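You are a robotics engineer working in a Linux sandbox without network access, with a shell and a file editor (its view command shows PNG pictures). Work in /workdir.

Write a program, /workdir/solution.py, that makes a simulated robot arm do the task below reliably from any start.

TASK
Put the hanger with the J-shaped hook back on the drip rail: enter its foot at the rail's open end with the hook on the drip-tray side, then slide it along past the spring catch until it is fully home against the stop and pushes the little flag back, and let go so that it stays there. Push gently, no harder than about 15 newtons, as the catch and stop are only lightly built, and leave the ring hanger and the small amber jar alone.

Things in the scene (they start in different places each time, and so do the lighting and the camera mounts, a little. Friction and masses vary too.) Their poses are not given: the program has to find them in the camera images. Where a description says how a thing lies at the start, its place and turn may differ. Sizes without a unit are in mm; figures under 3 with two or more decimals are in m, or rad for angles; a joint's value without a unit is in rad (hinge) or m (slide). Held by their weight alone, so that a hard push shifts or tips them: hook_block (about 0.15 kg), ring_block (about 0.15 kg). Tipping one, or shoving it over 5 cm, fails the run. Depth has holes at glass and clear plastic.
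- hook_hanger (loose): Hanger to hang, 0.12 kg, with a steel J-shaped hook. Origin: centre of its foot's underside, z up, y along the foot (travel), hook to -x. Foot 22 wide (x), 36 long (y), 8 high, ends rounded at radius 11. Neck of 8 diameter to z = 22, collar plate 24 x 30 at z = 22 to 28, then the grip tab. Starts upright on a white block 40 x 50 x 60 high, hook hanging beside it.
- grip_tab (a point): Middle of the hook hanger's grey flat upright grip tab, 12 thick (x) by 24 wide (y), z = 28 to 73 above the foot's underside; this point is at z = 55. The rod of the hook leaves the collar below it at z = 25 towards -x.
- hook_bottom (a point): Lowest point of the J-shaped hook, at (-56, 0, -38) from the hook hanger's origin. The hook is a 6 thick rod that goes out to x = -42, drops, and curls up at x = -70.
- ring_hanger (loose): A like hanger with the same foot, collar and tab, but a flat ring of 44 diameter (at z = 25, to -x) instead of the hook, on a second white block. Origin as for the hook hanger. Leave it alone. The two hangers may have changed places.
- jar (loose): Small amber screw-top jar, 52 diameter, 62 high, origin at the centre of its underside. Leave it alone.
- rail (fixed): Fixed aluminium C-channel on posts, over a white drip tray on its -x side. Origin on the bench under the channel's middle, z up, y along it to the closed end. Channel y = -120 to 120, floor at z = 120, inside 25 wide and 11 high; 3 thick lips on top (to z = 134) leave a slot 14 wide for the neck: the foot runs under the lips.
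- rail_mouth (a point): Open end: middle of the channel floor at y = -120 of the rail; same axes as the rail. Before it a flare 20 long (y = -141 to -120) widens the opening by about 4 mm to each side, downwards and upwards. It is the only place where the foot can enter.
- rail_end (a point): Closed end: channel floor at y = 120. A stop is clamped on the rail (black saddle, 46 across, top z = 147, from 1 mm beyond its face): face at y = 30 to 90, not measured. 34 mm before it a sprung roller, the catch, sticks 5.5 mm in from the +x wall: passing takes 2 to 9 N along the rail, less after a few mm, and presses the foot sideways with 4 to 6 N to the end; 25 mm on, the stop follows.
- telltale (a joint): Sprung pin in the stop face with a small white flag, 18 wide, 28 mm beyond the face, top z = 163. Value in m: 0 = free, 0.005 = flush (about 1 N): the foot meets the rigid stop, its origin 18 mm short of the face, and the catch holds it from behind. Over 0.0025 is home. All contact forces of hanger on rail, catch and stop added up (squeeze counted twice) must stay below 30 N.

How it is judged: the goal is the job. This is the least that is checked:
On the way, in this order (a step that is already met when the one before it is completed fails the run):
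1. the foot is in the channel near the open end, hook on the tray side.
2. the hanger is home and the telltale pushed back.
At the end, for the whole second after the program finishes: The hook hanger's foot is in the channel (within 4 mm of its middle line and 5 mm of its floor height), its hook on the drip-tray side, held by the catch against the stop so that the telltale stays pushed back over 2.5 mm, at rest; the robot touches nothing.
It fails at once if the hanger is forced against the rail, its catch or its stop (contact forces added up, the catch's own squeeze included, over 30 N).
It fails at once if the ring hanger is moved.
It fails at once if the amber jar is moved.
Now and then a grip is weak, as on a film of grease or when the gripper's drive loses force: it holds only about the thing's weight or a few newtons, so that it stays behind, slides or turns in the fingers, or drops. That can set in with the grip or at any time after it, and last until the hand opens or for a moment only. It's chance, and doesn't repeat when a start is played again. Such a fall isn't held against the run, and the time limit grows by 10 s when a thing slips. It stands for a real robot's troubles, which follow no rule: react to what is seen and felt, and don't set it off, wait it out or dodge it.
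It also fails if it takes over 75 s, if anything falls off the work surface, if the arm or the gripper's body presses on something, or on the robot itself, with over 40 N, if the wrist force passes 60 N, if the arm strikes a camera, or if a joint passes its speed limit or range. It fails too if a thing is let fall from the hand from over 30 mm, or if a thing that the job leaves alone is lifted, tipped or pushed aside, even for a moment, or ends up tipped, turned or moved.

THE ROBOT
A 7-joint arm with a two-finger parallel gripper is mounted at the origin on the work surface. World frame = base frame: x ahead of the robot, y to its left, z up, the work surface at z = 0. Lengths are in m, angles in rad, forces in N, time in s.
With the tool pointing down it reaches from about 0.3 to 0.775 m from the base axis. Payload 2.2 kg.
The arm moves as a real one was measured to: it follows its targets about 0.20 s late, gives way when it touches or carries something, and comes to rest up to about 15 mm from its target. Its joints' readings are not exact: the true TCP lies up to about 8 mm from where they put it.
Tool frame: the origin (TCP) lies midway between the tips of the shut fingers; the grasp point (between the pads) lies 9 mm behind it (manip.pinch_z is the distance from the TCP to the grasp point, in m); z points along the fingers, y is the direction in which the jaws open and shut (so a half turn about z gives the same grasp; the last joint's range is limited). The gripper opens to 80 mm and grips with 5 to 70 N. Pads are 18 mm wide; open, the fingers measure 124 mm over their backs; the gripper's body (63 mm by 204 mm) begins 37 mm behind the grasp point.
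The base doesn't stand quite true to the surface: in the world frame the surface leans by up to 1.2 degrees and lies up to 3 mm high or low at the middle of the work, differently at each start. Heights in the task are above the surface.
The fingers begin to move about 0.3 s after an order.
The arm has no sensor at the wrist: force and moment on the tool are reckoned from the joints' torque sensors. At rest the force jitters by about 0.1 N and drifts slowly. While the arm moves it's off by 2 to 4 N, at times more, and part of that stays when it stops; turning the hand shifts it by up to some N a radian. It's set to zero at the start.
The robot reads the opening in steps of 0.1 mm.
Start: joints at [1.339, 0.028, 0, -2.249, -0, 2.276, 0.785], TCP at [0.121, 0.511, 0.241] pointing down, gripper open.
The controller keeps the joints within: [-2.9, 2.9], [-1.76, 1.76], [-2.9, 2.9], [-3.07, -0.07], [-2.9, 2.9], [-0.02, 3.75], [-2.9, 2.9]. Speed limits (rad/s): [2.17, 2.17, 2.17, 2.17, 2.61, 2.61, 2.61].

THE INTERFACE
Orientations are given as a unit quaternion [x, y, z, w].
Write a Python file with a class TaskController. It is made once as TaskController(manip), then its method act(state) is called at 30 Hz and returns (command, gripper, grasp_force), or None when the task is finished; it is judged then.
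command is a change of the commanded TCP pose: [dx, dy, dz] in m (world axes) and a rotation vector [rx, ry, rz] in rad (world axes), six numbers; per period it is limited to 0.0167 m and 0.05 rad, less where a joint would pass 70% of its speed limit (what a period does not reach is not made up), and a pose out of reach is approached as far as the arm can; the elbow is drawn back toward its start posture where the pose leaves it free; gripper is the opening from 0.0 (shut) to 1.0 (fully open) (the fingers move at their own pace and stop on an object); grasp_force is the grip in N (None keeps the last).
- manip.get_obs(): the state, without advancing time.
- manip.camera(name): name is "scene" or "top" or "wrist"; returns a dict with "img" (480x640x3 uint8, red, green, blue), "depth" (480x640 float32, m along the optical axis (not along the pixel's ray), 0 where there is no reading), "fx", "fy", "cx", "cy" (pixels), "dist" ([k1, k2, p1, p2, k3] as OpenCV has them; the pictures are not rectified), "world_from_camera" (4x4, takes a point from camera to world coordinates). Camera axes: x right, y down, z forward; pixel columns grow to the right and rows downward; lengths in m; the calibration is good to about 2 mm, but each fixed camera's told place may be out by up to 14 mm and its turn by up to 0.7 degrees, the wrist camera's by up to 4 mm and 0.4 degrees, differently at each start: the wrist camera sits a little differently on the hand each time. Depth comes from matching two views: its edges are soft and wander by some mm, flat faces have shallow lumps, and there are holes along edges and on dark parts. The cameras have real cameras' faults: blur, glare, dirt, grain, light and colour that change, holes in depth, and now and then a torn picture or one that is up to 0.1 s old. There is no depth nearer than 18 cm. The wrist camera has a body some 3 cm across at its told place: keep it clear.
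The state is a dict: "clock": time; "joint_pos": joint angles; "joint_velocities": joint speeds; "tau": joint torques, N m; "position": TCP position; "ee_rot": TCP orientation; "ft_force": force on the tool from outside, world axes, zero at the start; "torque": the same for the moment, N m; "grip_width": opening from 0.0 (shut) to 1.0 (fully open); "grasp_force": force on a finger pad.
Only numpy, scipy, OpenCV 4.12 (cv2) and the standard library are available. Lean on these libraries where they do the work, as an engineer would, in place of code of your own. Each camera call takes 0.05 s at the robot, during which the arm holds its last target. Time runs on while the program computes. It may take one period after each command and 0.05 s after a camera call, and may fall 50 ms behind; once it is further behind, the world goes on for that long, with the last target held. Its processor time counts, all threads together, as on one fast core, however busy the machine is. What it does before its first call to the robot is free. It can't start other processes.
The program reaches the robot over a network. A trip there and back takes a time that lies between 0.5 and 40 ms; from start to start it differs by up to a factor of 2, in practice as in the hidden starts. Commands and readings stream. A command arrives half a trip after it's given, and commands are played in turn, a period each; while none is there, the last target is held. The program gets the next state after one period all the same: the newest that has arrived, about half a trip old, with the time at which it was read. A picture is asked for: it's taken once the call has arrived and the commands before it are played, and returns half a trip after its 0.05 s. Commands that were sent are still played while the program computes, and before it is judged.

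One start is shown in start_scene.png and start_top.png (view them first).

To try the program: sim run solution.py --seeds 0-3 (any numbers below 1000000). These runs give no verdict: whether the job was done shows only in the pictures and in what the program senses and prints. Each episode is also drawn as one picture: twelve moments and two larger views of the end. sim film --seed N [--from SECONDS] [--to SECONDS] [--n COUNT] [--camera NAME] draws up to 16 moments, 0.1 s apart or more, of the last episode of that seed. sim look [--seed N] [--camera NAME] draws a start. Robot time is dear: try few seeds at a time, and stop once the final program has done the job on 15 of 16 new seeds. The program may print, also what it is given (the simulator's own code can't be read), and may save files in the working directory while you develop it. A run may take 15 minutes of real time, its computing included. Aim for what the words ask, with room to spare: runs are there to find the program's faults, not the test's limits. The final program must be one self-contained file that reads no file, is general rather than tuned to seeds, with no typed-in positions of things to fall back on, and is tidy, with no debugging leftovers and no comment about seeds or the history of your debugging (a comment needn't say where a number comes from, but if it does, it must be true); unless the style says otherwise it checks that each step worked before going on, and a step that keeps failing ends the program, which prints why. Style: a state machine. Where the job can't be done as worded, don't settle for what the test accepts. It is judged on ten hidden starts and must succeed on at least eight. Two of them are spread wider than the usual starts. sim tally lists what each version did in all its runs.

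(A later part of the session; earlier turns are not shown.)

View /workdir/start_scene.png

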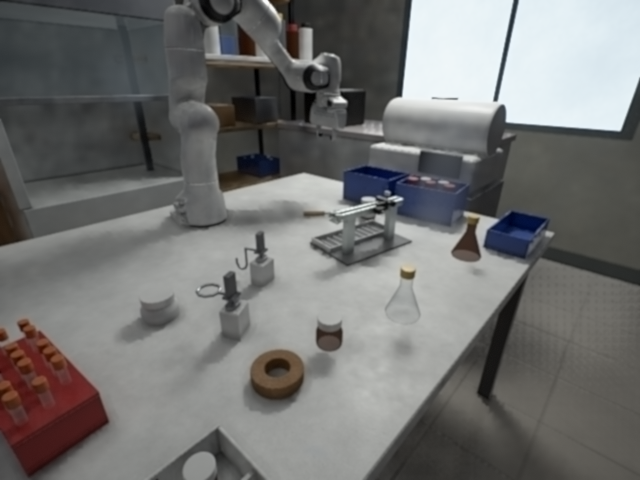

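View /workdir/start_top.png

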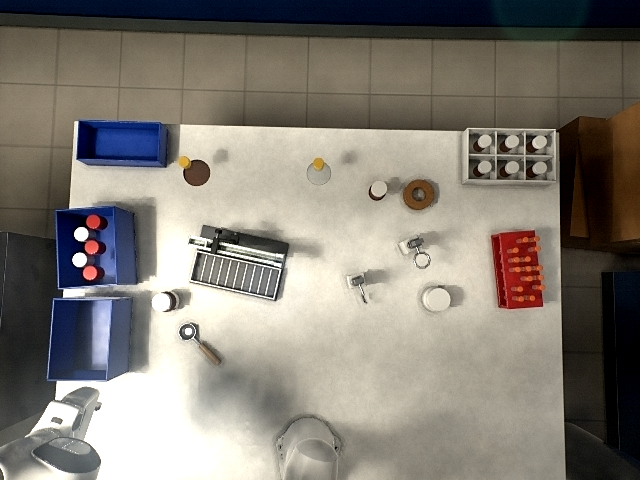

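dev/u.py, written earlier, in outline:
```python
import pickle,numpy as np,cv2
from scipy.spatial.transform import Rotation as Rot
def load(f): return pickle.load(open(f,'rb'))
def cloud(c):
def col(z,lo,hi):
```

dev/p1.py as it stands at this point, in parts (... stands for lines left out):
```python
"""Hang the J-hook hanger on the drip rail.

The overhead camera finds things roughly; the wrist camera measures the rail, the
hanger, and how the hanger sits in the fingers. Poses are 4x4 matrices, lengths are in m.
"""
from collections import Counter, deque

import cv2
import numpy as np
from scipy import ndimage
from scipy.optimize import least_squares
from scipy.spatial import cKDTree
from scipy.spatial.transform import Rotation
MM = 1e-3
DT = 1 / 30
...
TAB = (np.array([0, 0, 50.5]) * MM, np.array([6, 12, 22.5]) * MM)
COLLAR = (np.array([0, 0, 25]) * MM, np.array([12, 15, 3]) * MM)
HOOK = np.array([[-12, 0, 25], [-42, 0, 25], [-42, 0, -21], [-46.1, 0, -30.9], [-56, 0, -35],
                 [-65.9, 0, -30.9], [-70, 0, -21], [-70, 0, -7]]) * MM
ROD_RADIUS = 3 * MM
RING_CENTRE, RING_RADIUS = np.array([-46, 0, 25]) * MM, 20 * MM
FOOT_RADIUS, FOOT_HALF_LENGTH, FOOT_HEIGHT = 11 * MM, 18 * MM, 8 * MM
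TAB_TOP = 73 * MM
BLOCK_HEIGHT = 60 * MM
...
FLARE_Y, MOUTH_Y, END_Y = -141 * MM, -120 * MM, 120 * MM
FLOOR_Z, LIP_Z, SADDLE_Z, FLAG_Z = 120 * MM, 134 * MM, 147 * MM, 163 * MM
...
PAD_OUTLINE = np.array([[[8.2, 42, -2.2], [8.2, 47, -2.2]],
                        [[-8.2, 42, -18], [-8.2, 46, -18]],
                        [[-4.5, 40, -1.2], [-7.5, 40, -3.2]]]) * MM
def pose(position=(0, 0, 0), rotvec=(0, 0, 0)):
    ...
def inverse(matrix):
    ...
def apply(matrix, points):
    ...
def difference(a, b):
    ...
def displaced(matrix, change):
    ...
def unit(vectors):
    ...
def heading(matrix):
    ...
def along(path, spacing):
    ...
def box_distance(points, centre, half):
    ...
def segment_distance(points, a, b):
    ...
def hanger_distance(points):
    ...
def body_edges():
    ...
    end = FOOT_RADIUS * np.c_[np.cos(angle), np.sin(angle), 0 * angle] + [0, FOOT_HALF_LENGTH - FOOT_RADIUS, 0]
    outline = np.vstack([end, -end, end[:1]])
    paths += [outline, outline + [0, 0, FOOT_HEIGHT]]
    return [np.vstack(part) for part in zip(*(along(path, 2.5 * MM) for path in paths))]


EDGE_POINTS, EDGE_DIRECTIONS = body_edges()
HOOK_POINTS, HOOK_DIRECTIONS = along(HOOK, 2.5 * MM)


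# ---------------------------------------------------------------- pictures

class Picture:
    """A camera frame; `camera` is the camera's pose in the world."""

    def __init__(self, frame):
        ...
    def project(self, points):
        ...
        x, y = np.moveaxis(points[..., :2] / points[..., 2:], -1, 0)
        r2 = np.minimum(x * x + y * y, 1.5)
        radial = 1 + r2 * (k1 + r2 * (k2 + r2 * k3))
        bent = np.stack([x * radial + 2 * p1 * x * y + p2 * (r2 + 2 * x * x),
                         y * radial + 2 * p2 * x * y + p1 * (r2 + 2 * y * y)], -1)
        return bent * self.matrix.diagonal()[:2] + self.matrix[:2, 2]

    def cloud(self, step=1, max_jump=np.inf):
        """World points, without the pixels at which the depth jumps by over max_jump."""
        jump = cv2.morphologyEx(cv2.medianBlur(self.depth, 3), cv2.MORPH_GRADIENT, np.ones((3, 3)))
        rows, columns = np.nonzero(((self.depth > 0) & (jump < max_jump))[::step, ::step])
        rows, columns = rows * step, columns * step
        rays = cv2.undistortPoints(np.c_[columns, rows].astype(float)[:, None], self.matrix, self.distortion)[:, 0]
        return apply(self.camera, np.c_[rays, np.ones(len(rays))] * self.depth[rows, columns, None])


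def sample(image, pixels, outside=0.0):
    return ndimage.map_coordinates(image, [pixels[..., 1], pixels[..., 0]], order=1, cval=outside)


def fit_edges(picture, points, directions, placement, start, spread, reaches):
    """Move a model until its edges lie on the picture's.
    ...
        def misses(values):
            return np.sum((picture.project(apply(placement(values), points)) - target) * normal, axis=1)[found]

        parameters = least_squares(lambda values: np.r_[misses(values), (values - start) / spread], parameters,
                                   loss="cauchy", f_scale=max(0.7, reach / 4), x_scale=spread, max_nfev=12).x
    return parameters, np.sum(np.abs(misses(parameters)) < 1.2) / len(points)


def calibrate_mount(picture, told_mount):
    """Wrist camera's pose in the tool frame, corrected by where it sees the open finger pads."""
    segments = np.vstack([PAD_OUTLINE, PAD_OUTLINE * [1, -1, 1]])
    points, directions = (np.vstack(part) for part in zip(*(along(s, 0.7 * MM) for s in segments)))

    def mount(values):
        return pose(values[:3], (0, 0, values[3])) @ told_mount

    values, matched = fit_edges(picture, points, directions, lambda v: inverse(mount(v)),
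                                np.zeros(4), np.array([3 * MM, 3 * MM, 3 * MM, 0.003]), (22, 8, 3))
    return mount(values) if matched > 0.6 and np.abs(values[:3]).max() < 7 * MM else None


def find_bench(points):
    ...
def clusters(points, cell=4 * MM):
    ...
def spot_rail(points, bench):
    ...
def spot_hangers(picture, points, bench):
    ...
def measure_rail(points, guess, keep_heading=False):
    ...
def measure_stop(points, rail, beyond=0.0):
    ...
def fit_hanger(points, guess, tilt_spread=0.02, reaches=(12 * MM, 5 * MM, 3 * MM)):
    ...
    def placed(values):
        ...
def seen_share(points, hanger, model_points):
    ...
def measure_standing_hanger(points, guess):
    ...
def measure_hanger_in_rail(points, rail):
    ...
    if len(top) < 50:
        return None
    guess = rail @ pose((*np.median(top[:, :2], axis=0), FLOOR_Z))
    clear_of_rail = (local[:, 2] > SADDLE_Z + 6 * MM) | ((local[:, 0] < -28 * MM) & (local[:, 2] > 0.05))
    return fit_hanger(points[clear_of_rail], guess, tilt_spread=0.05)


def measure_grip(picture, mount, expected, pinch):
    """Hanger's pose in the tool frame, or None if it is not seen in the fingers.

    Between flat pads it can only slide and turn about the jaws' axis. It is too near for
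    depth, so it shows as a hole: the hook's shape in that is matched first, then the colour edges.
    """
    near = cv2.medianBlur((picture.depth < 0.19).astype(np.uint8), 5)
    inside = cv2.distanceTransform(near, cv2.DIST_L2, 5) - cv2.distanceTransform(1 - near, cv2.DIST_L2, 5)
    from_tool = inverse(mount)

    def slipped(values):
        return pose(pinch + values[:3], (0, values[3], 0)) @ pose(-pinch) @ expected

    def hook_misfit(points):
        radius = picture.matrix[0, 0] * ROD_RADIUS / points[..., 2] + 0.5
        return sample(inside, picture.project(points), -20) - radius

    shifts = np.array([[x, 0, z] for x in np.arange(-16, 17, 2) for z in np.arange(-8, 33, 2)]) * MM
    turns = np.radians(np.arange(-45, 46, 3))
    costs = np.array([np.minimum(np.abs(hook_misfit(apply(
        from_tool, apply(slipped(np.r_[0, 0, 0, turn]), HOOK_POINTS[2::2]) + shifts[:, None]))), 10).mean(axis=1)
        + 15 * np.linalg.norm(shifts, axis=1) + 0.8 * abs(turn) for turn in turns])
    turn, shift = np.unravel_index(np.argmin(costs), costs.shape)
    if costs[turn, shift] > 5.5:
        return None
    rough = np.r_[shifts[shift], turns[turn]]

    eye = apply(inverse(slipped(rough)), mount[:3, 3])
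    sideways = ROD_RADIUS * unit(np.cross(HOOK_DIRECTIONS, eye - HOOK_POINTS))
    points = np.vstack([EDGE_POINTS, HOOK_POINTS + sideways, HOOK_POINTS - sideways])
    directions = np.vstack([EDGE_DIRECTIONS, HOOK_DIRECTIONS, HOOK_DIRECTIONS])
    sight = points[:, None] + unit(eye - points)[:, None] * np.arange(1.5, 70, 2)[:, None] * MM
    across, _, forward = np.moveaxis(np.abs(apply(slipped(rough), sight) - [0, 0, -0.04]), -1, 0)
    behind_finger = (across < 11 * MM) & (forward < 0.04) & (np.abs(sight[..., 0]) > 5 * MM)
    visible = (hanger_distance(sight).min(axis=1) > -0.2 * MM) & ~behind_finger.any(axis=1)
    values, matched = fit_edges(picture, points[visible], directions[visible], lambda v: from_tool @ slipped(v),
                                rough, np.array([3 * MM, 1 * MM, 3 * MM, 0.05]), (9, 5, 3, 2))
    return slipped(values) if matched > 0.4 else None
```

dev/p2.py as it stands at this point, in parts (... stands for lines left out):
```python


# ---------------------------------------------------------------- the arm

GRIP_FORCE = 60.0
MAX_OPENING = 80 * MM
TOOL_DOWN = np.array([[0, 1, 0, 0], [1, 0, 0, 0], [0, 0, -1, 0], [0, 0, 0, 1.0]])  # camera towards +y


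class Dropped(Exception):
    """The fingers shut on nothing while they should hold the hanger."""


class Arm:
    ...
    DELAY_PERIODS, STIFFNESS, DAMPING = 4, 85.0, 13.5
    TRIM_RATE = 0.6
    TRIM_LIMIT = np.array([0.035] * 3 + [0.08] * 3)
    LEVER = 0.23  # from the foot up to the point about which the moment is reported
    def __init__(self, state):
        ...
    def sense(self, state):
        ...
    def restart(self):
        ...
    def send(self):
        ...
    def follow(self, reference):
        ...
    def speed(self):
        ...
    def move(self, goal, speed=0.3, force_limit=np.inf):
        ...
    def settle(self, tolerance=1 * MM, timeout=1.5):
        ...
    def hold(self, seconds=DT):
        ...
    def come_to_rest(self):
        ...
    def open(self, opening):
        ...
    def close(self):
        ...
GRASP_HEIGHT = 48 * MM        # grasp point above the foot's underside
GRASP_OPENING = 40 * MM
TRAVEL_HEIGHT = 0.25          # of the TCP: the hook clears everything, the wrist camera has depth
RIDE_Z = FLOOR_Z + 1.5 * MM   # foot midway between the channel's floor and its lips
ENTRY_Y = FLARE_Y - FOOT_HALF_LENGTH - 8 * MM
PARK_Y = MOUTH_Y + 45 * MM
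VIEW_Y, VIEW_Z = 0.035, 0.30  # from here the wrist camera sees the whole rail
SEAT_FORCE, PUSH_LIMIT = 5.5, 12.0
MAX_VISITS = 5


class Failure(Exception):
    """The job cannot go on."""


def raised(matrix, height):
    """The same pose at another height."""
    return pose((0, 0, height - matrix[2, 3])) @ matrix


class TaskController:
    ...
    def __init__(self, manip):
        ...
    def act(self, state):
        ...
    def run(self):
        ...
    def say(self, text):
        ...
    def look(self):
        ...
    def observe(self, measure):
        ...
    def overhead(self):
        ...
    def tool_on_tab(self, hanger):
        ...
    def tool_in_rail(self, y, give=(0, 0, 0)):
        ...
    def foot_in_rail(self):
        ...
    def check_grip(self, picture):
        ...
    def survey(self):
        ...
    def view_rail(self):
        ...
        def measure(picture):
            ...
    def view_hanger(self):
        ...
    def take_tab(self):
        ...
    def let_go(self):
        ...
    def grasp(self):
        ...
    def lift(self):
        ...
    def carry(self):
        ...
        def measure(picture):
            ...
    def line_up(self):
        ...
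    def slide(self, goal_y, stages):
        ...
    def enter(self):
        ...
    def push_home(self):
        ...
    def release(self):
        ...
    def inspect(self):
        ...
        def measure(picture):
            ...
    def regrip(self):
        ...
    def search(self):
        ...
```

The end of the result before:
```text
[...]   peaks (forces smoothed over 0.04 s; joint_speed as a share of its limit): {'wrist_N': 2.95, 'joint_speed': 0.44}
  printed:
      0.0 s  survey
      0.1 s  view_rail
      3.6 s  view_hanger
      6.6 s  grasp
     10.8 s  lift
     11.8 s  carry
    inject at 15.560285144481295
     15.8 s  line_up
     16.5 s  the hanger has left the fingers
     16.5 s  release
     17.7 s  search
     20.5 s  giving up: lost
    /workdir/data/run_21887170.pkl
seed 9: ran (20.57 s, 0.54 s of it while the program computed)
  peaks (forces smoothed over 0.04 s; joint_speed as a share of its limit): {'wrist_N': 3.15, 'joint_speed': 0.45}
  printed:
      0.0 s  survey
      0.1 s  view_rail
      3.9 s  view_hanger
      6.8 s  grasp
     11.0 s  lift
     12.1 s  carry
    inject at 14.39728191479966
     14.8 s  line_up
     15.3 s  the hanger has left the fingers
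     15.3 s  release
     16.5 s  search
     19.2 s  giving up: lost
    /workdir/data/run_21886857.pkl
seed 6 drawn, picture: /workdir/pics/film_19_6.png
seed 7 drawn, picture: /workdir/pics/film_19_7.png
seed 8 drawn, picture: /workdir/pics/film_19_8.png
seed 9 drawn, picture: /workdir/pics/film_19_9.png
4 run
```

```bash
cd /workdir; cat > dev/v.py <<'E'
from u import *
rows=[]
for fn in('21887200','21886331','21887170','21886857'):
    log,pics,ev=load(f'data/run_{fn}.pkl');c=pics[-2][3];d=pics[-1][3]
    rows.append(np.hstack([c['img'][...,::-1],col(cloud(c)[...,2],-.01,.1),d['img'][...,::-1]]))
cv2.imwrite('m.png',np.vstack(rows))
E
python3 dev/v.py
```

View /workdir/m.png

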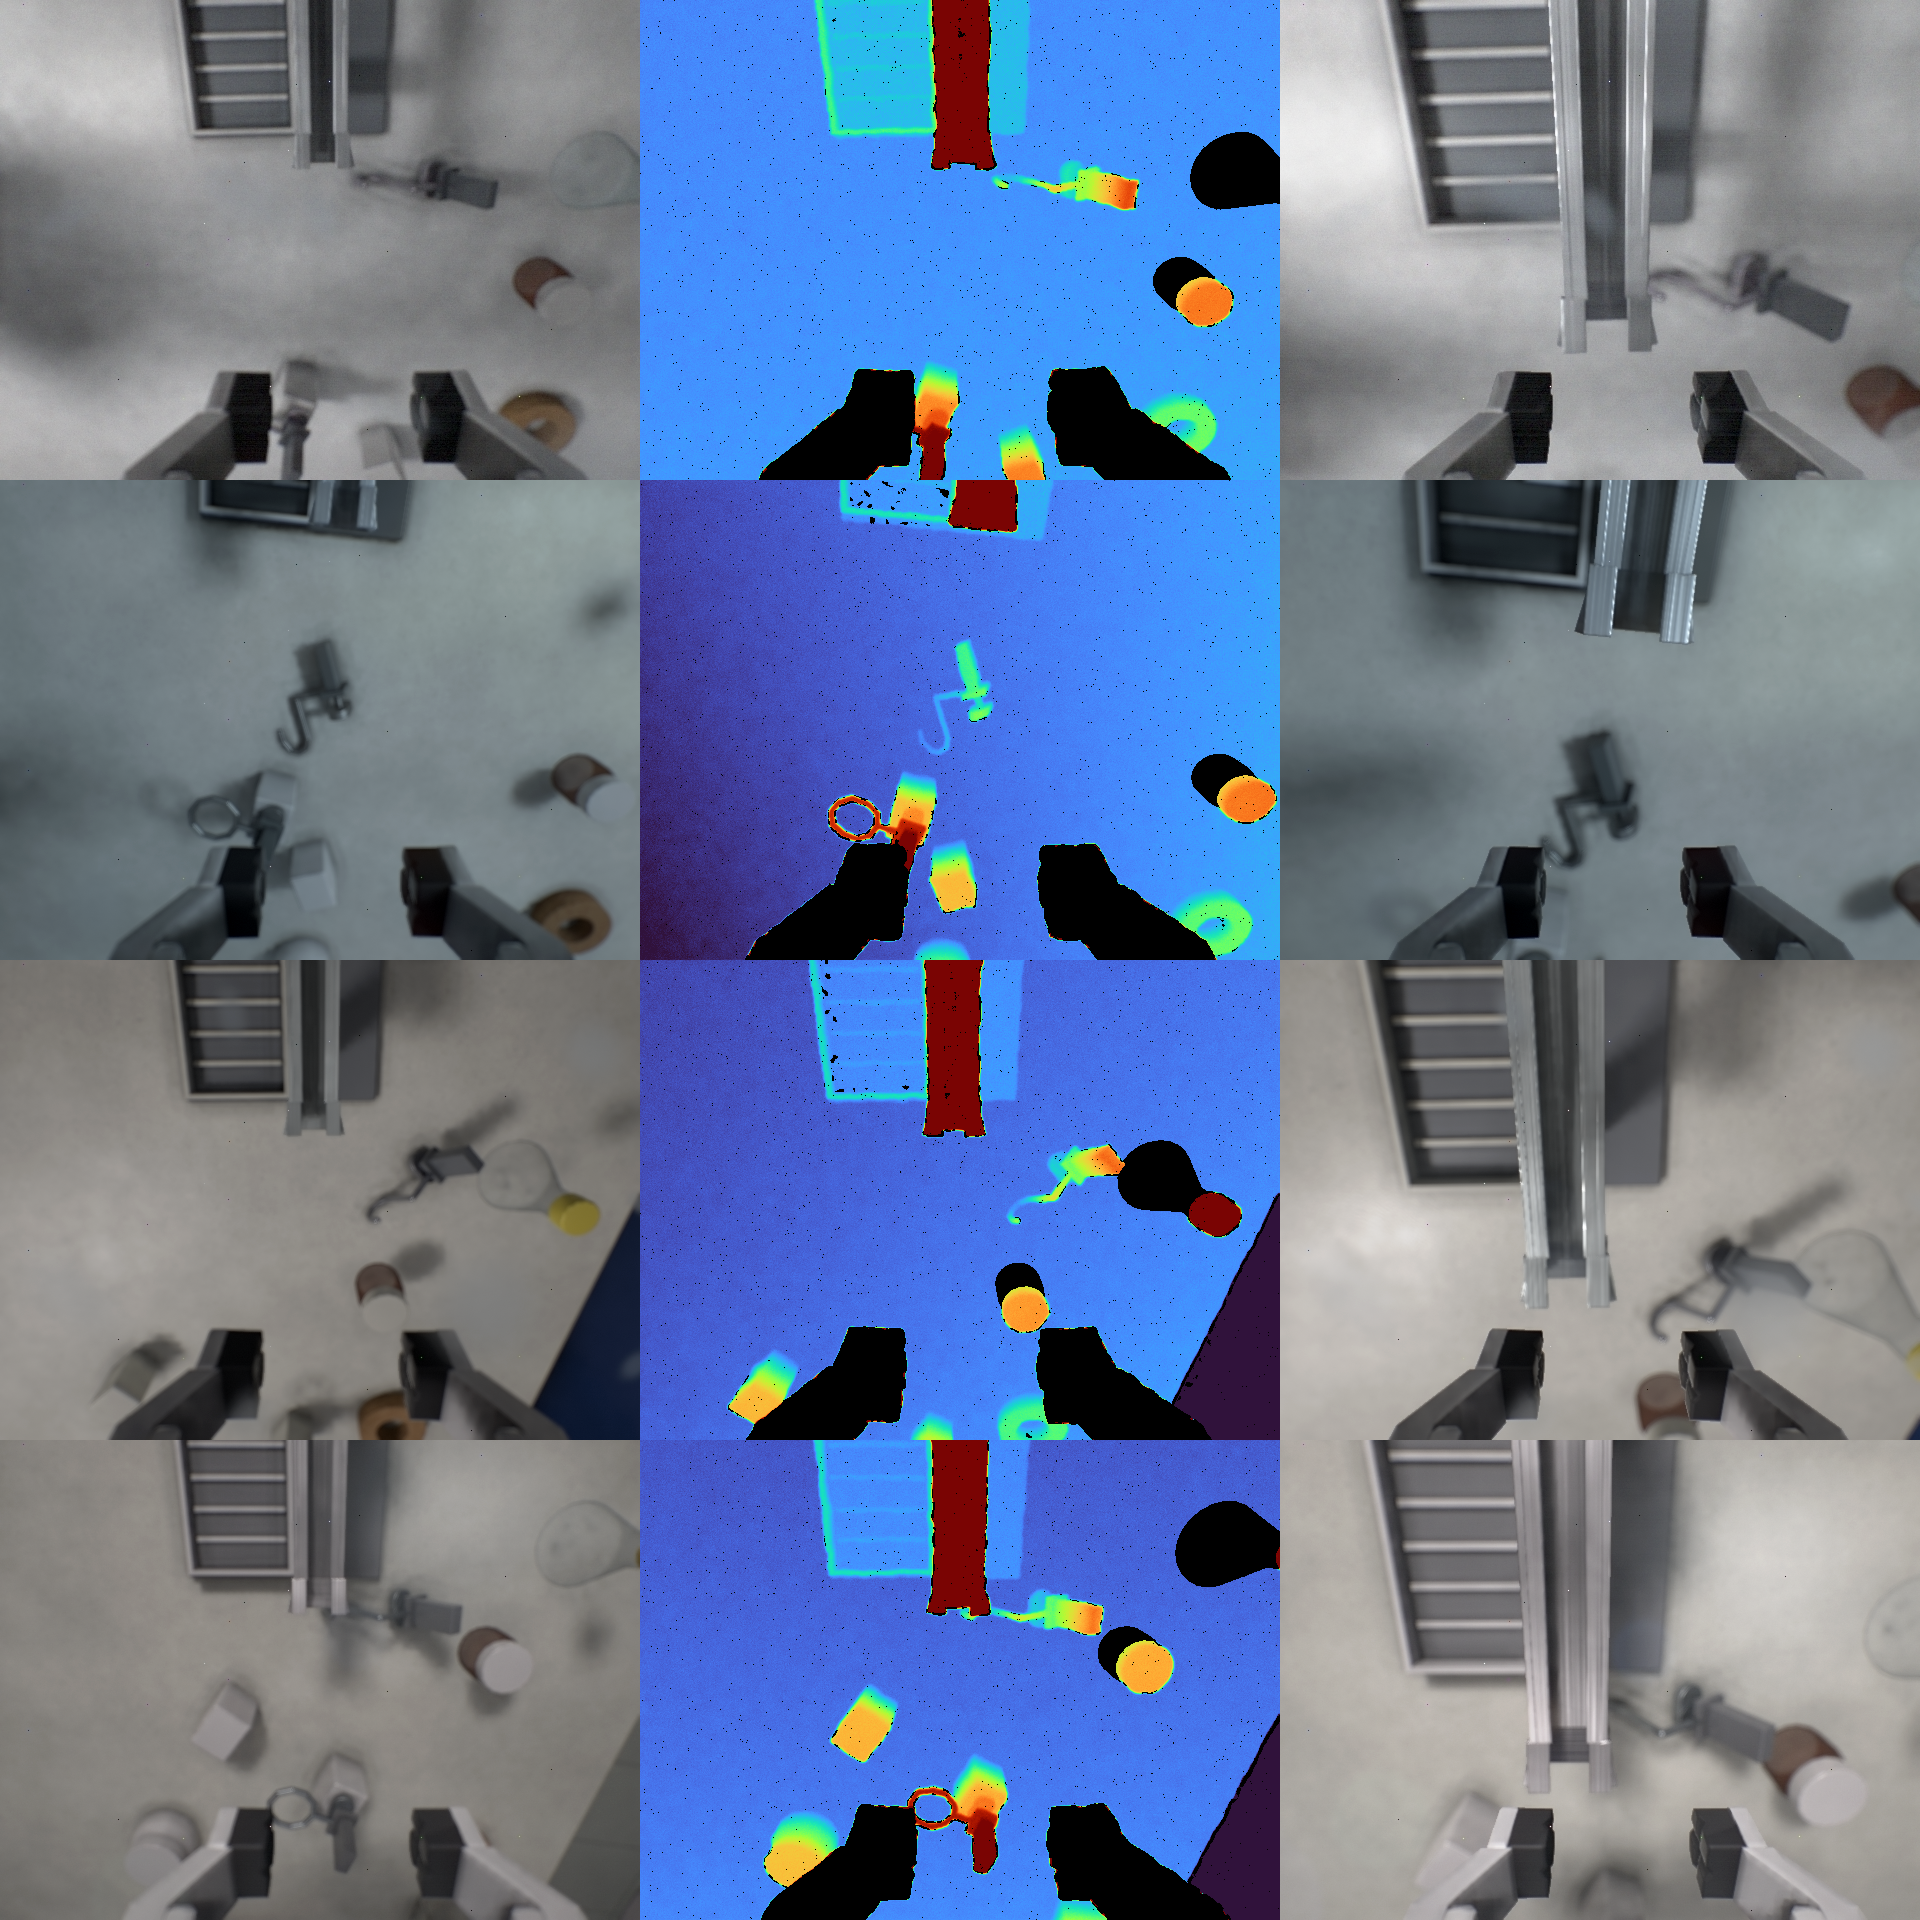

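```bash
cd /workdir; python3 - <<'E'
s=open('dev/p1.py').read()
s=s.replace('''    def cloud(self, step=1, max_jump=np.inf):''','''    def rays(self, rows, columns):
        """Directions of pixels in the camera frame, scaled to unit depth."""
        flat = cv2.undistortPoints(np.c_[columns, rows].astype(float)[:, None], self.matrix, self.distortion)[:, 0]
        return np.c_[flat, np.ones(len(flat))]

    def cloud(self, max_jump=np.inf):''')
i=s.index("        rows, columns = np.nonzero(((self.depth");j=s.index("def sample(")
s=s[:i]+'''        rows, columns = np.nonzero((self.depth > 0) & (jump < max_jump))
        return apply(self.camera, self.rays(rows, columns) * self.depth[rows, columns, None])

    def glass(self, bench, height):
        """Points at a height above the bench that lie in the large depth holes, which glass leaves."""
        holes = cv2.morphologyEx((self.depth == 0).astype(np.uint8), cv2.MORPH_OPEN, np.ones((5, 5)))
        if not holes.any():
            return np.empty((0, 3))
        camera = inverse(bench) @ self.camera
        rays = self.rays(*np.nonzero(holes)) @ camera[:3, :3].T
        return apply(bench, camera[:3, 3] + rays * (height - camera[2, 3]) / rays[:, 2:])


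'''+s[j:]
s=s.replace('''HOOK_POINTS, HOOK_DIRECTIONS = along(HOOK, 2.5 * MM)
''','''HOOK_POINTS, HOOK_DIRECTIONS = along(HOOK, 2.5 * MM)
HANGER_POINTS = np.vstack([EDGE_POINTS[::3], HOOK_POINTS])
''')
s=s.replace('def measure_grip(','''def thinned(points, cell):
    """One point from each occupied cube."""
    return points[np.unique(np.floor(points / cell).astype(int), axis=0, return_index=True)[1]]


def measure_fallen_hanger(points, known, guess=None):
    """Pose of the hook hanger, however it lies, among the points that `known` does not explain; or None."""
    local = apply(inverse(known.bench), points)
    fresh = points[(local[:, 2] > known.height_at(points, margin=12 * MM) + 4.5 * MM) & (local[:, 2] < 0.22)]
    if guess is not None:
        fresh = fresh[hanger_distance(apply(inverse(guess), fresh)) < 0.02]
    for body in sorted(clusters(fresh), key=len, reverse=True)[:3]:
        centre = np.median(body, axis=0)
        near = thinned(fresh[np.linalg.norm(fresh - centre, axis=1) < 0.12], 3 * MM)
        near = near[cKDTree(body).query(near)[0] < 0.06]
        if len(near) < 80:
            continue
        if guess is None:
            turns = Rotation.random(1500, random_state=0)
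            middle = np.array([-2, 0, 36]) * MM
            anchor = centre - [0, 0, 7 * MM]
            spread_out = thinned(near, 6 * MM) - anchor
            spread_out = spread_out[::len(spread_out) // 90 + 1]
            costs = np.minimum(np.abs(hanger_distance(spread_out @ turns.as_matrix() + middle)), 0.015).mean(axis=1)
            starts = [pose(anchor - turns[i].apply(middle), turns[i].as_rotvec()) for i in np.argsort(costs)[:10]]
        else:
            starts = [guess]
        fits = [fit_hanger(near[::len(near) // 200 + 1], start, 1.0, (25 * MM, 8 * MM)) for start in starts]
        fits = [fit for fit in fits if fit is not None]
        if not fits:
            continue
        best = min(fits, key=lambda fit: np.minimum(np.abs(hanger_distance(apply(inverse(fit), near))), 6 * MM).mean())
        standing = points[(local[:, 2] > 3.5 * MM) & (np.linalg.norm(points - centre, axis=1) < 0.13)]
        hanger = fit_hanger(standing, best, 1.0, (4 * MM, 3 * MM))
        if hanger is None:
            continue
        explained = np.mean(np.abs(hanger_distance(apply(inverse(hanger), near))) < 4 * MM)
        if explained > 0.65 and seen_share(standing, hanger, HOOK_POINTS) > 0.4:
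            return hanger
    return None


def measure_block(points, guess):
    """Pose of the middle of the bare block's top near the guess, or None if it is not in plain view."""
    local = apply(inverse(guess), points)
    top = local[(np.abs(local[:, 2]) < 6 * MM) & (np.linalg.norm(local[:, :2], axis=1) < 0.08)]
    top = min((group for group in clusters(top, 2 * MM) if len(group) > 300),
              key=lambda group: np.linalg.norm(group.mean(axis=0)), default=None)
    if top is None:
        return None
    centre, size, _ = cv2.minAreaRect((top[:, :2] / MM).astype(np.float32))
    if np.abs(np.sort(size) - [40, 50]).max() > 7:
        return None
    return guess @ pose((*np.multiply(centre, MM), np.median(top[:, 2])))


def measure_grip(''')
s+='''

# ---------------------------------------------------------------- planning for a fallen hanger

TOOL_DOWN = np.array([[0, 1, 0, 0], [1, 0, 0, 0], [0, 0, -1, 0], [0, 0, 0, 1.0]])  # camera towards +y
TURNING_HEIGHT = 0.29  # of the TCP: the hand and the hanger may be turned any way
BACK_OFF = pose((0, 0, -45 * MM))
JOINT_LOW = np.array([-2.9, -1.76, -2.9, -3.07, -2.9, -0.02, -2.9])
JOINT_HIGH = np.array([2.9, 1.76, 2.9, -0.07, 2.9, 3.75, 2.9])
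LINKS = [pose((a, 0, 0), (twist * np.pi / 2, 0, 0)) @ pose((0, 0, d)) for a, d, twist in
         [(0, 0.333, 0), (0, 0, -1), (0, 0.316, 1), (0.0825, 0, 1), (-0.0825, 0.384, -1), (0, 0, 1), (0.088, 0, 1)]]
TOOL_ON_LAST_LINK = pose((0, 0, 0.2192), (0, 0, -np.pi / 4))


def raised(matrix, height):
    """The same pose at another height."""
    return pose((0, 0, height - matrix[2, 3])) @ matrix


def link_frames(joints):
    frames = [np.eye(4)]
    for link, cos, sin in zip(LINKS, np.cos(joints), np.sin(joints)):
        frames.append(frames[-1] @ link @ [[cos, -sin, 0, 0], [sin, cos, 0, 0], [0, 0, 1, 0], [0, 0, 0, 1]])
    return np.array(frames[1:])


def box_points(low, high, spacing):
    """Points on the faces of a box given in mm."""
    axes = [np.linspace(a, b, int(np.ceil((b - a) / spacing)) + 1) for a, b in zip(low, high)]
    grid = np.stack(np.meshgrid(*axes), -1).reshape(-1, 3)
    return grid[((grid == low) | (grid == high)).any(axis=1)] * MM


FINGER_POINTS = np.vstack([box_points((-9, 0, -18), (9, 13, 0), 6), box_points((-11, 0, -46), (11, 22, -24), 8)])
HAND_POINTS = np.vstack([box_points((-35, -106, -115), (35, 106, -42), 12),   # body, with a margin
                         box_points((35, -25, -112), (101, 15, -72), 12),     # camera
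                         box_points((-48, -48, -260), (48, 48, -115), 20)])   # wrist
ELBOW_BALL = 0.07 * unit(box_points((-1, -1, -1), (1, 1, 1), 0.5))


def hand_points(opening):
    finger = FINGER_POINTS + [0, opening / 2, 0]
    return np.vstack([finger, finger * [1, -1, 1], HAND_POINTS])


def steps(start, goal, shift=0.02, turn=0.12):
    """Poses along a straight move."""
    change = difference(goal, start)
    count = int(max(np.linalg.norm(change[:3]) / shift, np.linalg.norm(change[3:]) / turn)) + 1
    return [displaced(start, change * (i + 1) / count) for i in range(count)]


class HeightMap:
    """How high things stand on the bench; whatever is under a point counts as solid."""

    CELL, CORNER, SHAPE = 4 * MM, np.array([0.0, -0.8]), (250, 400)

    def __init__(self, bench, points):
        self.bench, self.from_world = bench, inverse(bench)
        cells, heights = self.locate(points)
        self.heights = np.zeros(self.SHAPE)
        np.maximum.at(self.heights, cells, np.where(heights > 5 * MM, heights, 0))
        self.widened = {}

    def locate(self, points):
        local = apply(self.from_world, points)
        cells = np.clip(((local[:, :2] - self.CORNER) / self.CELL).astype(int), 0, np.subtract(self.SHAPE, 1))
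        return tuple(cells.T), local[:, 2]

    def height_at(self, points, margin=4 * MM):
        """Greatest height within the margin of each point."""
        if margin not in self.widened:
            self.widened[margin] = ndimage.maximum_filter(self.heights, 2 * round(margin / self.CELL) + 1)
        return self.widened[margin][self.locate(points)[0]]

    def blocked(self, points):
        return self.locate(points)[1] < self.height_at(points) + 0.5 * MM

    def passes(self, points, route):
        """Whether points fixed to the tool stay clear along a route of tool poses."""
        legs = reversed(list(zip(route[:-1], route[1:])))
        return not any(self.blocked(apply(tool, points)).any()
                       for start, goal in legs for tool in [start] + steps(start, goal, 0.012)[::-1])


class Planner:
    """Finds a way to pick the hanger up as it lies and get it upright.

    A plan is (opening, grip, way in, way out, way to set down, way back): the hanger's pose in
    the tool frame and lists of tool poses. The last two are empty if the grip suits the rail.
    """

    def __init__(self, obstacles, pinch, rest_joints, block, rail_approach):
        self.obstacles, self.pinch, self.rest_joints = obstacles, pinch, rest_joints
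        self.block, self.rail_approach = block, rail_approach

    def joints_after(self, joints, route):
        """Joints at the end of a route; None if it nears a joint's limit or the forearm hits something."""
        frames = link_frames(joints)
        for goal in route:
            for tool in steps(frames[-1] @ TOOL_ON_LAST_LINK, goal, 0.05, 0.2):
                before = joints
                for pull in (0.03, 0):
                    present = frames[-1] @ TOOL_ON_LAST_LINK
                    axes = frames[:, :3, 2]
                    jacobian = np.vstack([np.cross(axes, present[:3, 3] - frames[:, :3, 3]).T, axes.T])
                    drift = pull * (self.rest_joints - joints)
                    joints = joints + drift + np.linalg.lstsq(
                        jacobian, difference(tool, present) - jacobian @ drift, rcond=None)[0]
                    frames = link_frames(joints)
                if np.any((joints < JOINT_LOW + 0.15) | (joints > JOINT_HIGH - 0.15) | (np.abs(joints - before) > 0.33)):
                    return None
            wrist, elbow = frames[4, :3, 3], frames[3, :3, 3]
            if self.obstacles.blocked(np.vstack([ELBOW_BALL + wrist, ELBOW_BALL + 0.75 * wrist + 0.25 * elbow])).any():
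                return None
        return joints

    def lowest(self, points):
        return self.obstacles.locate(points)[1].min()

    def grasps(self, hanger):
        """Ways to pinch the tab, the most upright first, as (lean, suits the rail, opening, grip, tool)."""
        for lean in np.radians([0, 15, -15, 30, -30, 45, -45, 60, -60, 75, -75, 90, -90, 110, -110]):
            for quarter, height in itertools.product((0, 2, 1, 3), (50 * MM, 60 * MM)):
                at_pinch = pose((0, 0, height), (0, 0, quarter * np.pi / 2)) @ pose(rotvec=(lean, 0, 0)) @ TOOL_DOWN
                tool = hanger @ at_pinch
                slant = np.arcsin(tool[2, 1])
                if tool[2, 2] > -0.6 or abs(slant) > 0.7:
                    continue
                # A hanger that lies a little askew is rolled square by level jaws.
                level = displaced(tool, np.r_[0, 0, 0, slant * unit(np.cross([0, 0, 1], tool[:3, 1]))])
                sinks = self.lowest(apply(hanger, HANGER_POINTS)) - self.lowest(apply(level @ inverse(at_pinch), HANGER_POINTS))
                if abs(slant) < 0.35 and sinks < 4 * MM:
                    tool = level
                held = tool @ inverse(at_pinch)
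                opening = 2 * TAB[1][quarter % 2] + 28 * MM
                tool = tool @ pose(-self.pinch)
                lift = max(0, 2 * MM - self.lowest(apply(tool, hand_points(opening)[:2 * len(FINGER_POINTS)])))
                if lift < 8 * MM:
                    tool = pose((0, 0, lift)) @ tool
                    yield abs(lean), quarter == 0 and abs(lean) < 0.3, opening, inverse(tool) @ held, tool

    def way_in(self, hanger, opening, tool):
        hand = hand_points(opening)
        route = [raised(tool @ BACK_OFF, TURNING_HEIGHT), tool @ BACK_OFF, tool]
        if not self.obstacles.passes(hand, route):
            return None
        touches = min(hanger_distance(apply(inverse(hanger) @ step, hand)).min() for step in steps(*route[1:]))
        return route if touches > 3 * MM else None

    def way_out(self, opening, grip, tool):
        """Straight up if nothing overhangs the hanger, otherwise sideways first."""
        hand, carried = hand_points(opening), apply(grip, HANGER_POINTS)
        clear = pose((0, 0, 20 * MM)) @ tool
        free = carried[~self.obstacles.blocked(apply(clear, carried))]
        angles = np.arange(8) * np.pi / 4
        for shift in [(0, 0, 0)] + [(r * np.cos(a), r * np.sin(a), 0) for r in (0.03, 0.06, 0.1) for a in angles]:
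            aside = pose(shift) @ clear
            route = [clear, aside, raised(aside, TURNING_HEIGHT)]
            if (self.obstacles.passes(np.vstack([hand, free]), route[:2])
                    and self.obstacles.passes(np.vstack([hand, carried]), route[1:])):
                return route
        return None

    def way_down(self, joints, opening, grip, hanger, carried):
        """Ways there and back to set the hanger down at a pose, and the joints after them; or None."""
        tool = hanger @ inverse(grip)
        there = [raised(tool, TURNING_HEIGHT), pose((0, 0, 10 * MM)) @ tool]
        back = [tool @ BACK_OFF, raised(tool @ BACK_OFF, TURNING_HEIGHT)]
        if not (self.obstacles.passes(hand_points(opening), [there[0], tool] + back)
                and self.obstacles.passes(apply(grip, carried), there)):
            return None
        joints = self.joints_after(joints, there + back)
        return None if joints is None else (there, back, joints)

    def onto_block(self, joints, opening, grip):
        outer_hook = HOOK_POINTS[HOOK_POINTS[:, 0] < -55 * MM]
        carried = np.vstack([outer_hook + [0, side, 0] for side in (-8 * MM, 8 * MM)])
        for turn in np.radians([0, 30, -30, 60, -60, 90, -90, 120, -120, 150, -150, 180]):
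            hanger = self.block @ pose(rotvec=(0, 0, turn))
            way = self.way_down(joints, opening, grip, hanger, carried)
            if way and self.joints_after(way[2], [raised(hanger @ TOOL_DOWN, 0.2), self.rail_approach]) is not None:
                return way[:2]
        return None

    def onto_open_bench(self, joints, opening, grip, hanger):
        """Lay the hanger in the open, turned so that it can be taken with the hand leaning towards its top."""
        tab = apply(hanger, TAB[0])
        spots = np.array([(r * np.cos(a), r * np.sin(a), 0) for r in np.arange(0.38, 0.63, 0.03) for a in np.arange(-1, 1, 0.06)])
        spots = spots[self.obstacles.height_at(spots, margin=0.072) == 0]
        for spot in sorted(spots, key=lambda spot: np.linalg.norm(spot - tab))[:60:6]:
            to_base = np.arctan2(-spot[1], -spot[0]) - np.arctan2(hanger[1, 2], hanger[0, 2])
            for turn in to_base + np.radians([0, 45, -45, 90, -90]):
                laid = pose(spot, (0, 0, turn)) @ pose(-tab) @ hanger
                laid = pose((0, 0, 2 * MM - self.lowest(apply(laid, HANGER_POINTS)))) @ laid
                way = self.way_down(joints, opening, grip, laid, HANGER_POINTS)
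                if way and any(self.way_in(laid, width, tool) for lean, _, width, _, tool in self.grasps(laid) if lean < 0.8):
                    return way[:2]
        return None

    def plan(self, joints, hanger):
        for lean, suits_rail, opening, grip, tool in self.grasps(hanger):
            way_in = self.way_in(hanger, opening, tool)
            way_out = way_in and self.way_out(opening, grip, tool)
            lifted = self.joints_after(joints, way_in + way_out) if way_out else None
            if lifted is None:
                continue
            if suits_rail and self.joints_after(lifted, [self.rail_approach]) is not None:
                return opening, grip, way_in, way_out, [], []
            way = self.onto_block(lifted, opening, grip) if lean < 1.1 else None
            way = way or self.onto_open_bench(lifted, opening, grip, hanger)
            if way:
                return opening, grip, way_in, way_out, *way
        return None
'''
s=s.replace("from collections import","import itertools\nfrom collections import")
open('dev/p1.py','w').write(s)
s=open('dev/p2.py').read()
s=s.replace('TOOL_DOWN = np.array([[0, 1, 0, 0], [1, 0, 0, 0], [0, 0, -1, 0], [0, 0, 0, 1.0]])  # camera towards +y\n','')
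i=s.index("def raised(");j=s.index("class TaskController");s=s[:i]+s[j:]
open('dev/p2.py','w').write(s)
E
cat >> dev/p1.py <<'E'


def fixed_surroundings(picture, points, bench, hanger):
    """Overhead points of everything but the hook hanger, in the frame of that hanger on its block."""
    points = np.vstack([points[apply(inverse(bench), points)[:, 2] > 9 * MM], picture.glass(bench, 0.02), picture.glass(bench, 0.06)])
    local = apply(inverse(hanger), points)
    on_block = (np.linalg.norm(local[:, :2], axis=1) < 36 * MM) & (local[:, 2] > 0)
    local[on_block, 2] = 0
    on_hook = (np.abs(local[:, 1]) < 15 * MM) & (np.abs(local[:, 0] + 58 * MM) < 30 * MM)
    return apply(inverse(bench) @ hanger, local[~on_hook])
E
cat > dev/rec.py <<'E'
import sys,time
from u import *
from p1 import *
f=lambda T:None if T is None else np.r_[T[:3,3]*1e3,np.degrees(Rot.from_matrix(T[:3,:3]).as_euler('xyz'))].round(1)
def setup(fn,idx=-2):
    log,pics,ev=load(f'data/run_{fn}.pkl');L=log[-1]
    top=Picture(pics[1][3]);points=top.cloud();radius = np.hypot(points[:, 0], points[:, 1])
    points = points[(radius > 0.25) & (radius < 0.85) & (points[:, 0] > 0.15) & (points[:, 2] > -0.05)];tb=find_bench(points)
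    g=spot_hangers(top,points,tb)[0];h0=[l for l in log if l['name']=='grasp'][0]['hanger']
    sur=fixed_surroundings(top,points,tb,g)+np.r_[(h0-g)[:2,3],0]
    p=Picture(pics[idx][3]);p.camera=p.camera@inverse(L['told_mount'])@L['mount']
    return log,pics,L,p,sur,h0
if __name__=='__main__':
  rows=[]
  for fn in('21887200','21886331','21887170','21886857'):
    log,pics,L,p,sur,h0=setup(fn)
    t0=time.time();pts=p.cloud(8*MM);b=find_bench(pts);known=HeightMap(b,apply(b,sur))
    h=measure_fallen_hanger(pts,known);print(fn,f(h),time.time()-t0,'block',f(measure_block(pts,h0)),f(h0))
    a=p.image[...,::-1].copy()
    if h is not None:
        for u in p.project(apply(inverse(p.camera)@h,HANGER_POINTS)): cv2.circle(a,tuple(np.int32(u+.5)),0,(0,0,255),-1)
        oth=pts[hanger_distance(apply(inverse(h),pts))>8*MM]
        obs=HeightMap(b,np.vstack([apply(b,sur),oth]))
        q=min(log,key=lambda l:abs(l['clock']-pics[-2][2]))['joint_pos']
        t0=time.time();pl=Planner(obs,L['pinch'],log[0]['joint_pos'],h0,raised(L['rail']@pose((0,-.167,0))@TOOL_DOWN,.25)).plan(q,h)
        print('  ',time.time()-t0,pl and (pl[0],f(pl[1]),[[f(x) for x in w] for w in pl[2:]]))
    m=col(obs.heights[::-1,::-1],0,.15)[:240,40:360]
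    rows.append(np.hstack([cv2.resize(a[80:320,200:520],None,fx=2,fy=2),cv2.resize(m,None,fx=2,fy=2,interpolation=0)]))
  cv2.imwrite('m.png',np.vstack(rows))
E
python3 dev/rec.py
```

View /workdir/m.png

```text
21887200 [633.6  23.4  13.9  -0.2  30.6  -4.7] 1.4000394344329834 block None [ 571.5 -323.3   66.8   -0.9   -0.1   12.7]
   0.2044985294342041 (np.float64(0.052000000000000005), array([ -0. ,   0. ,  41.2, 180. ,   0. , 180. ]), [[array([677.3,  20. , 290. , 180. , -30.6, 175.4]), array([677.3,  20. ,  88.1, 180. , -30.6, 175.4]), array([654.5,  21.8,  49.4, 180. , -30.6, 175.4])], [array([654.5,  21.8,  69.4, 180. , -30.6, 175.4]), array([654.5,  21.8,  69.4, 180. , -30.6, 175.4]), array([654.5,  21.8, 290. , 180. , -30.6, 175.4])], [array([ 571.3, -322.7,  290. ,  179.4,    0.8,   72.7]), array([ 571.3, -322.7,  118. ,  179.4,    0.8,   72.7])], [array([ 571.1, -322. ,  153. ,  179.4,    0.8,   72.7]), array([ 571.1, -322. ,  290. ,  179.4,    0.8,   72.7])]])
21886331 [523.7 -58.4  22.2 -91.5 -13.8  13. ] 2.478710412979126 block [ 487.7 -250.7   62.9   -0.4   -1.5   20.5] [ 478.  -251.9   60.6   -0.4   -1.5   20.5]
   0.9051611423492432 (np.float64(0.04), array([ 60. ,   0. ,  -8.8,  90. ,  -0. , -90. ]), [[array([510.3,   1. , 290. , 180. ,  -1.5, -77. ]), array([510.3,   1. ,  56.9, 180. ,  -1.5, -77. ]), array([510.6,  -0.1,  11.9, 180. ,  -1.5, -77. ])], [array([510.6,  -0.1,  31.9, 180. ,  -1.5, -77. ]), array([510.6,  -0.1,  31.9, 180. ,  -1.5, -77. ]), array([510.6,  -0.1, 290. , 180. ,  -1.5, -77. ])], [array([ 229.1, -366.2,  290. , -166.2,   -1.4,  -12.3]), array([ 229.1, -366.2,   16.5, -166.2,   -1.4,  -12.3])], [array([ 225.8, -376.5,   50.2, -166.2,   -1.4,  -12.3]), array([ 225.8, -376.5,  290. , -166.2,   -1.4,  -12.3])]])
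21887170 [717.1  31.   10.7  -0.3  30.7  55.9] 1.3473858833312988 block [ 434.7 -289.    63.1   -1.    -1.5  -34.4] [ 426.  -293.6   64.6   -1.    -1.5  -34.4]
   0.5224599838256836 (np.float64(0.04), array([ -15.5,   -0. ,   49.2, -165. ,    0. ,  -90. ]), [[array([736.1,  76.6, 290. , 148.4, -13.1, -26.1]), array([736.1,  76.6,  92.4, 148.4, -13.1, -26.1]), array([733.5,  51.6,  55. , 148.4, -13.1, -26.1])], [array([733.5,  51.6,  75. , 148.4, -13.1, -26.1]), array([733.5,  51.6,  75. , 148.4, -13.1, -26.1]), array([733.5,  51.6, 290. , 148.4, -13.1, -26.1])], [array([ 573.3, -241.9,  290. ,  148.4,  -13.1,  -15.5]), array([ 573.3, -241.9,   67.1,  148.4,  -13.1,  -15.5])], [array([ 571.3, -216.8,   94.5,  148.4,  -13.1,  -15.5]), array([ 571.3, -216.8,  290. ,  148.4,  -13.1,  -15.5])]])
21886857 [658.7 -69.1   8.7  -1.5  31.   12.1] 1.1357347965240479 block [ 512.1 -207.9   64.1   -1.2   -0.5  -21.4] [ 513.1 -208.4   64.7   -1.2   -0.5  -21.4]
   0.13167381286621094 (np.float64(0.052000000000000005), array([-12.9,  -0. ,  39.5, 180. , -15. ,  -0. ]), [[array([693.3, -60.2, 290. , 180. ,  16. ,  12.9]), array([693.3, -60.2,  86.3, 180. ,  16. ,  12.9]), array([681.2, -62.9,  43.1, 180. ,  16. ,  12.9])], [array([681.2, -62.9,  63.1, 180. ,  16. ,  12.9]), array([681.2, -62.9,  63.1, 180. ,  16. ,  12.9]), array([681.2, -62.9, 290. , 180. ,  16. ,  12.9])], [array([ 514.5, -209.2,  290. ,  179.2,  -16.1,  -51.2]), array([ 514.5, -209.2,  116.2,  179.2,  -16.1,  -51.2])], [array([ 507.2, -199.1,  149.4,  179.2,  -16.1,  -51.2]), array([ 507.2, -199.1,  290. ,  179.2,  -16.1,  -51.2])]])
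```

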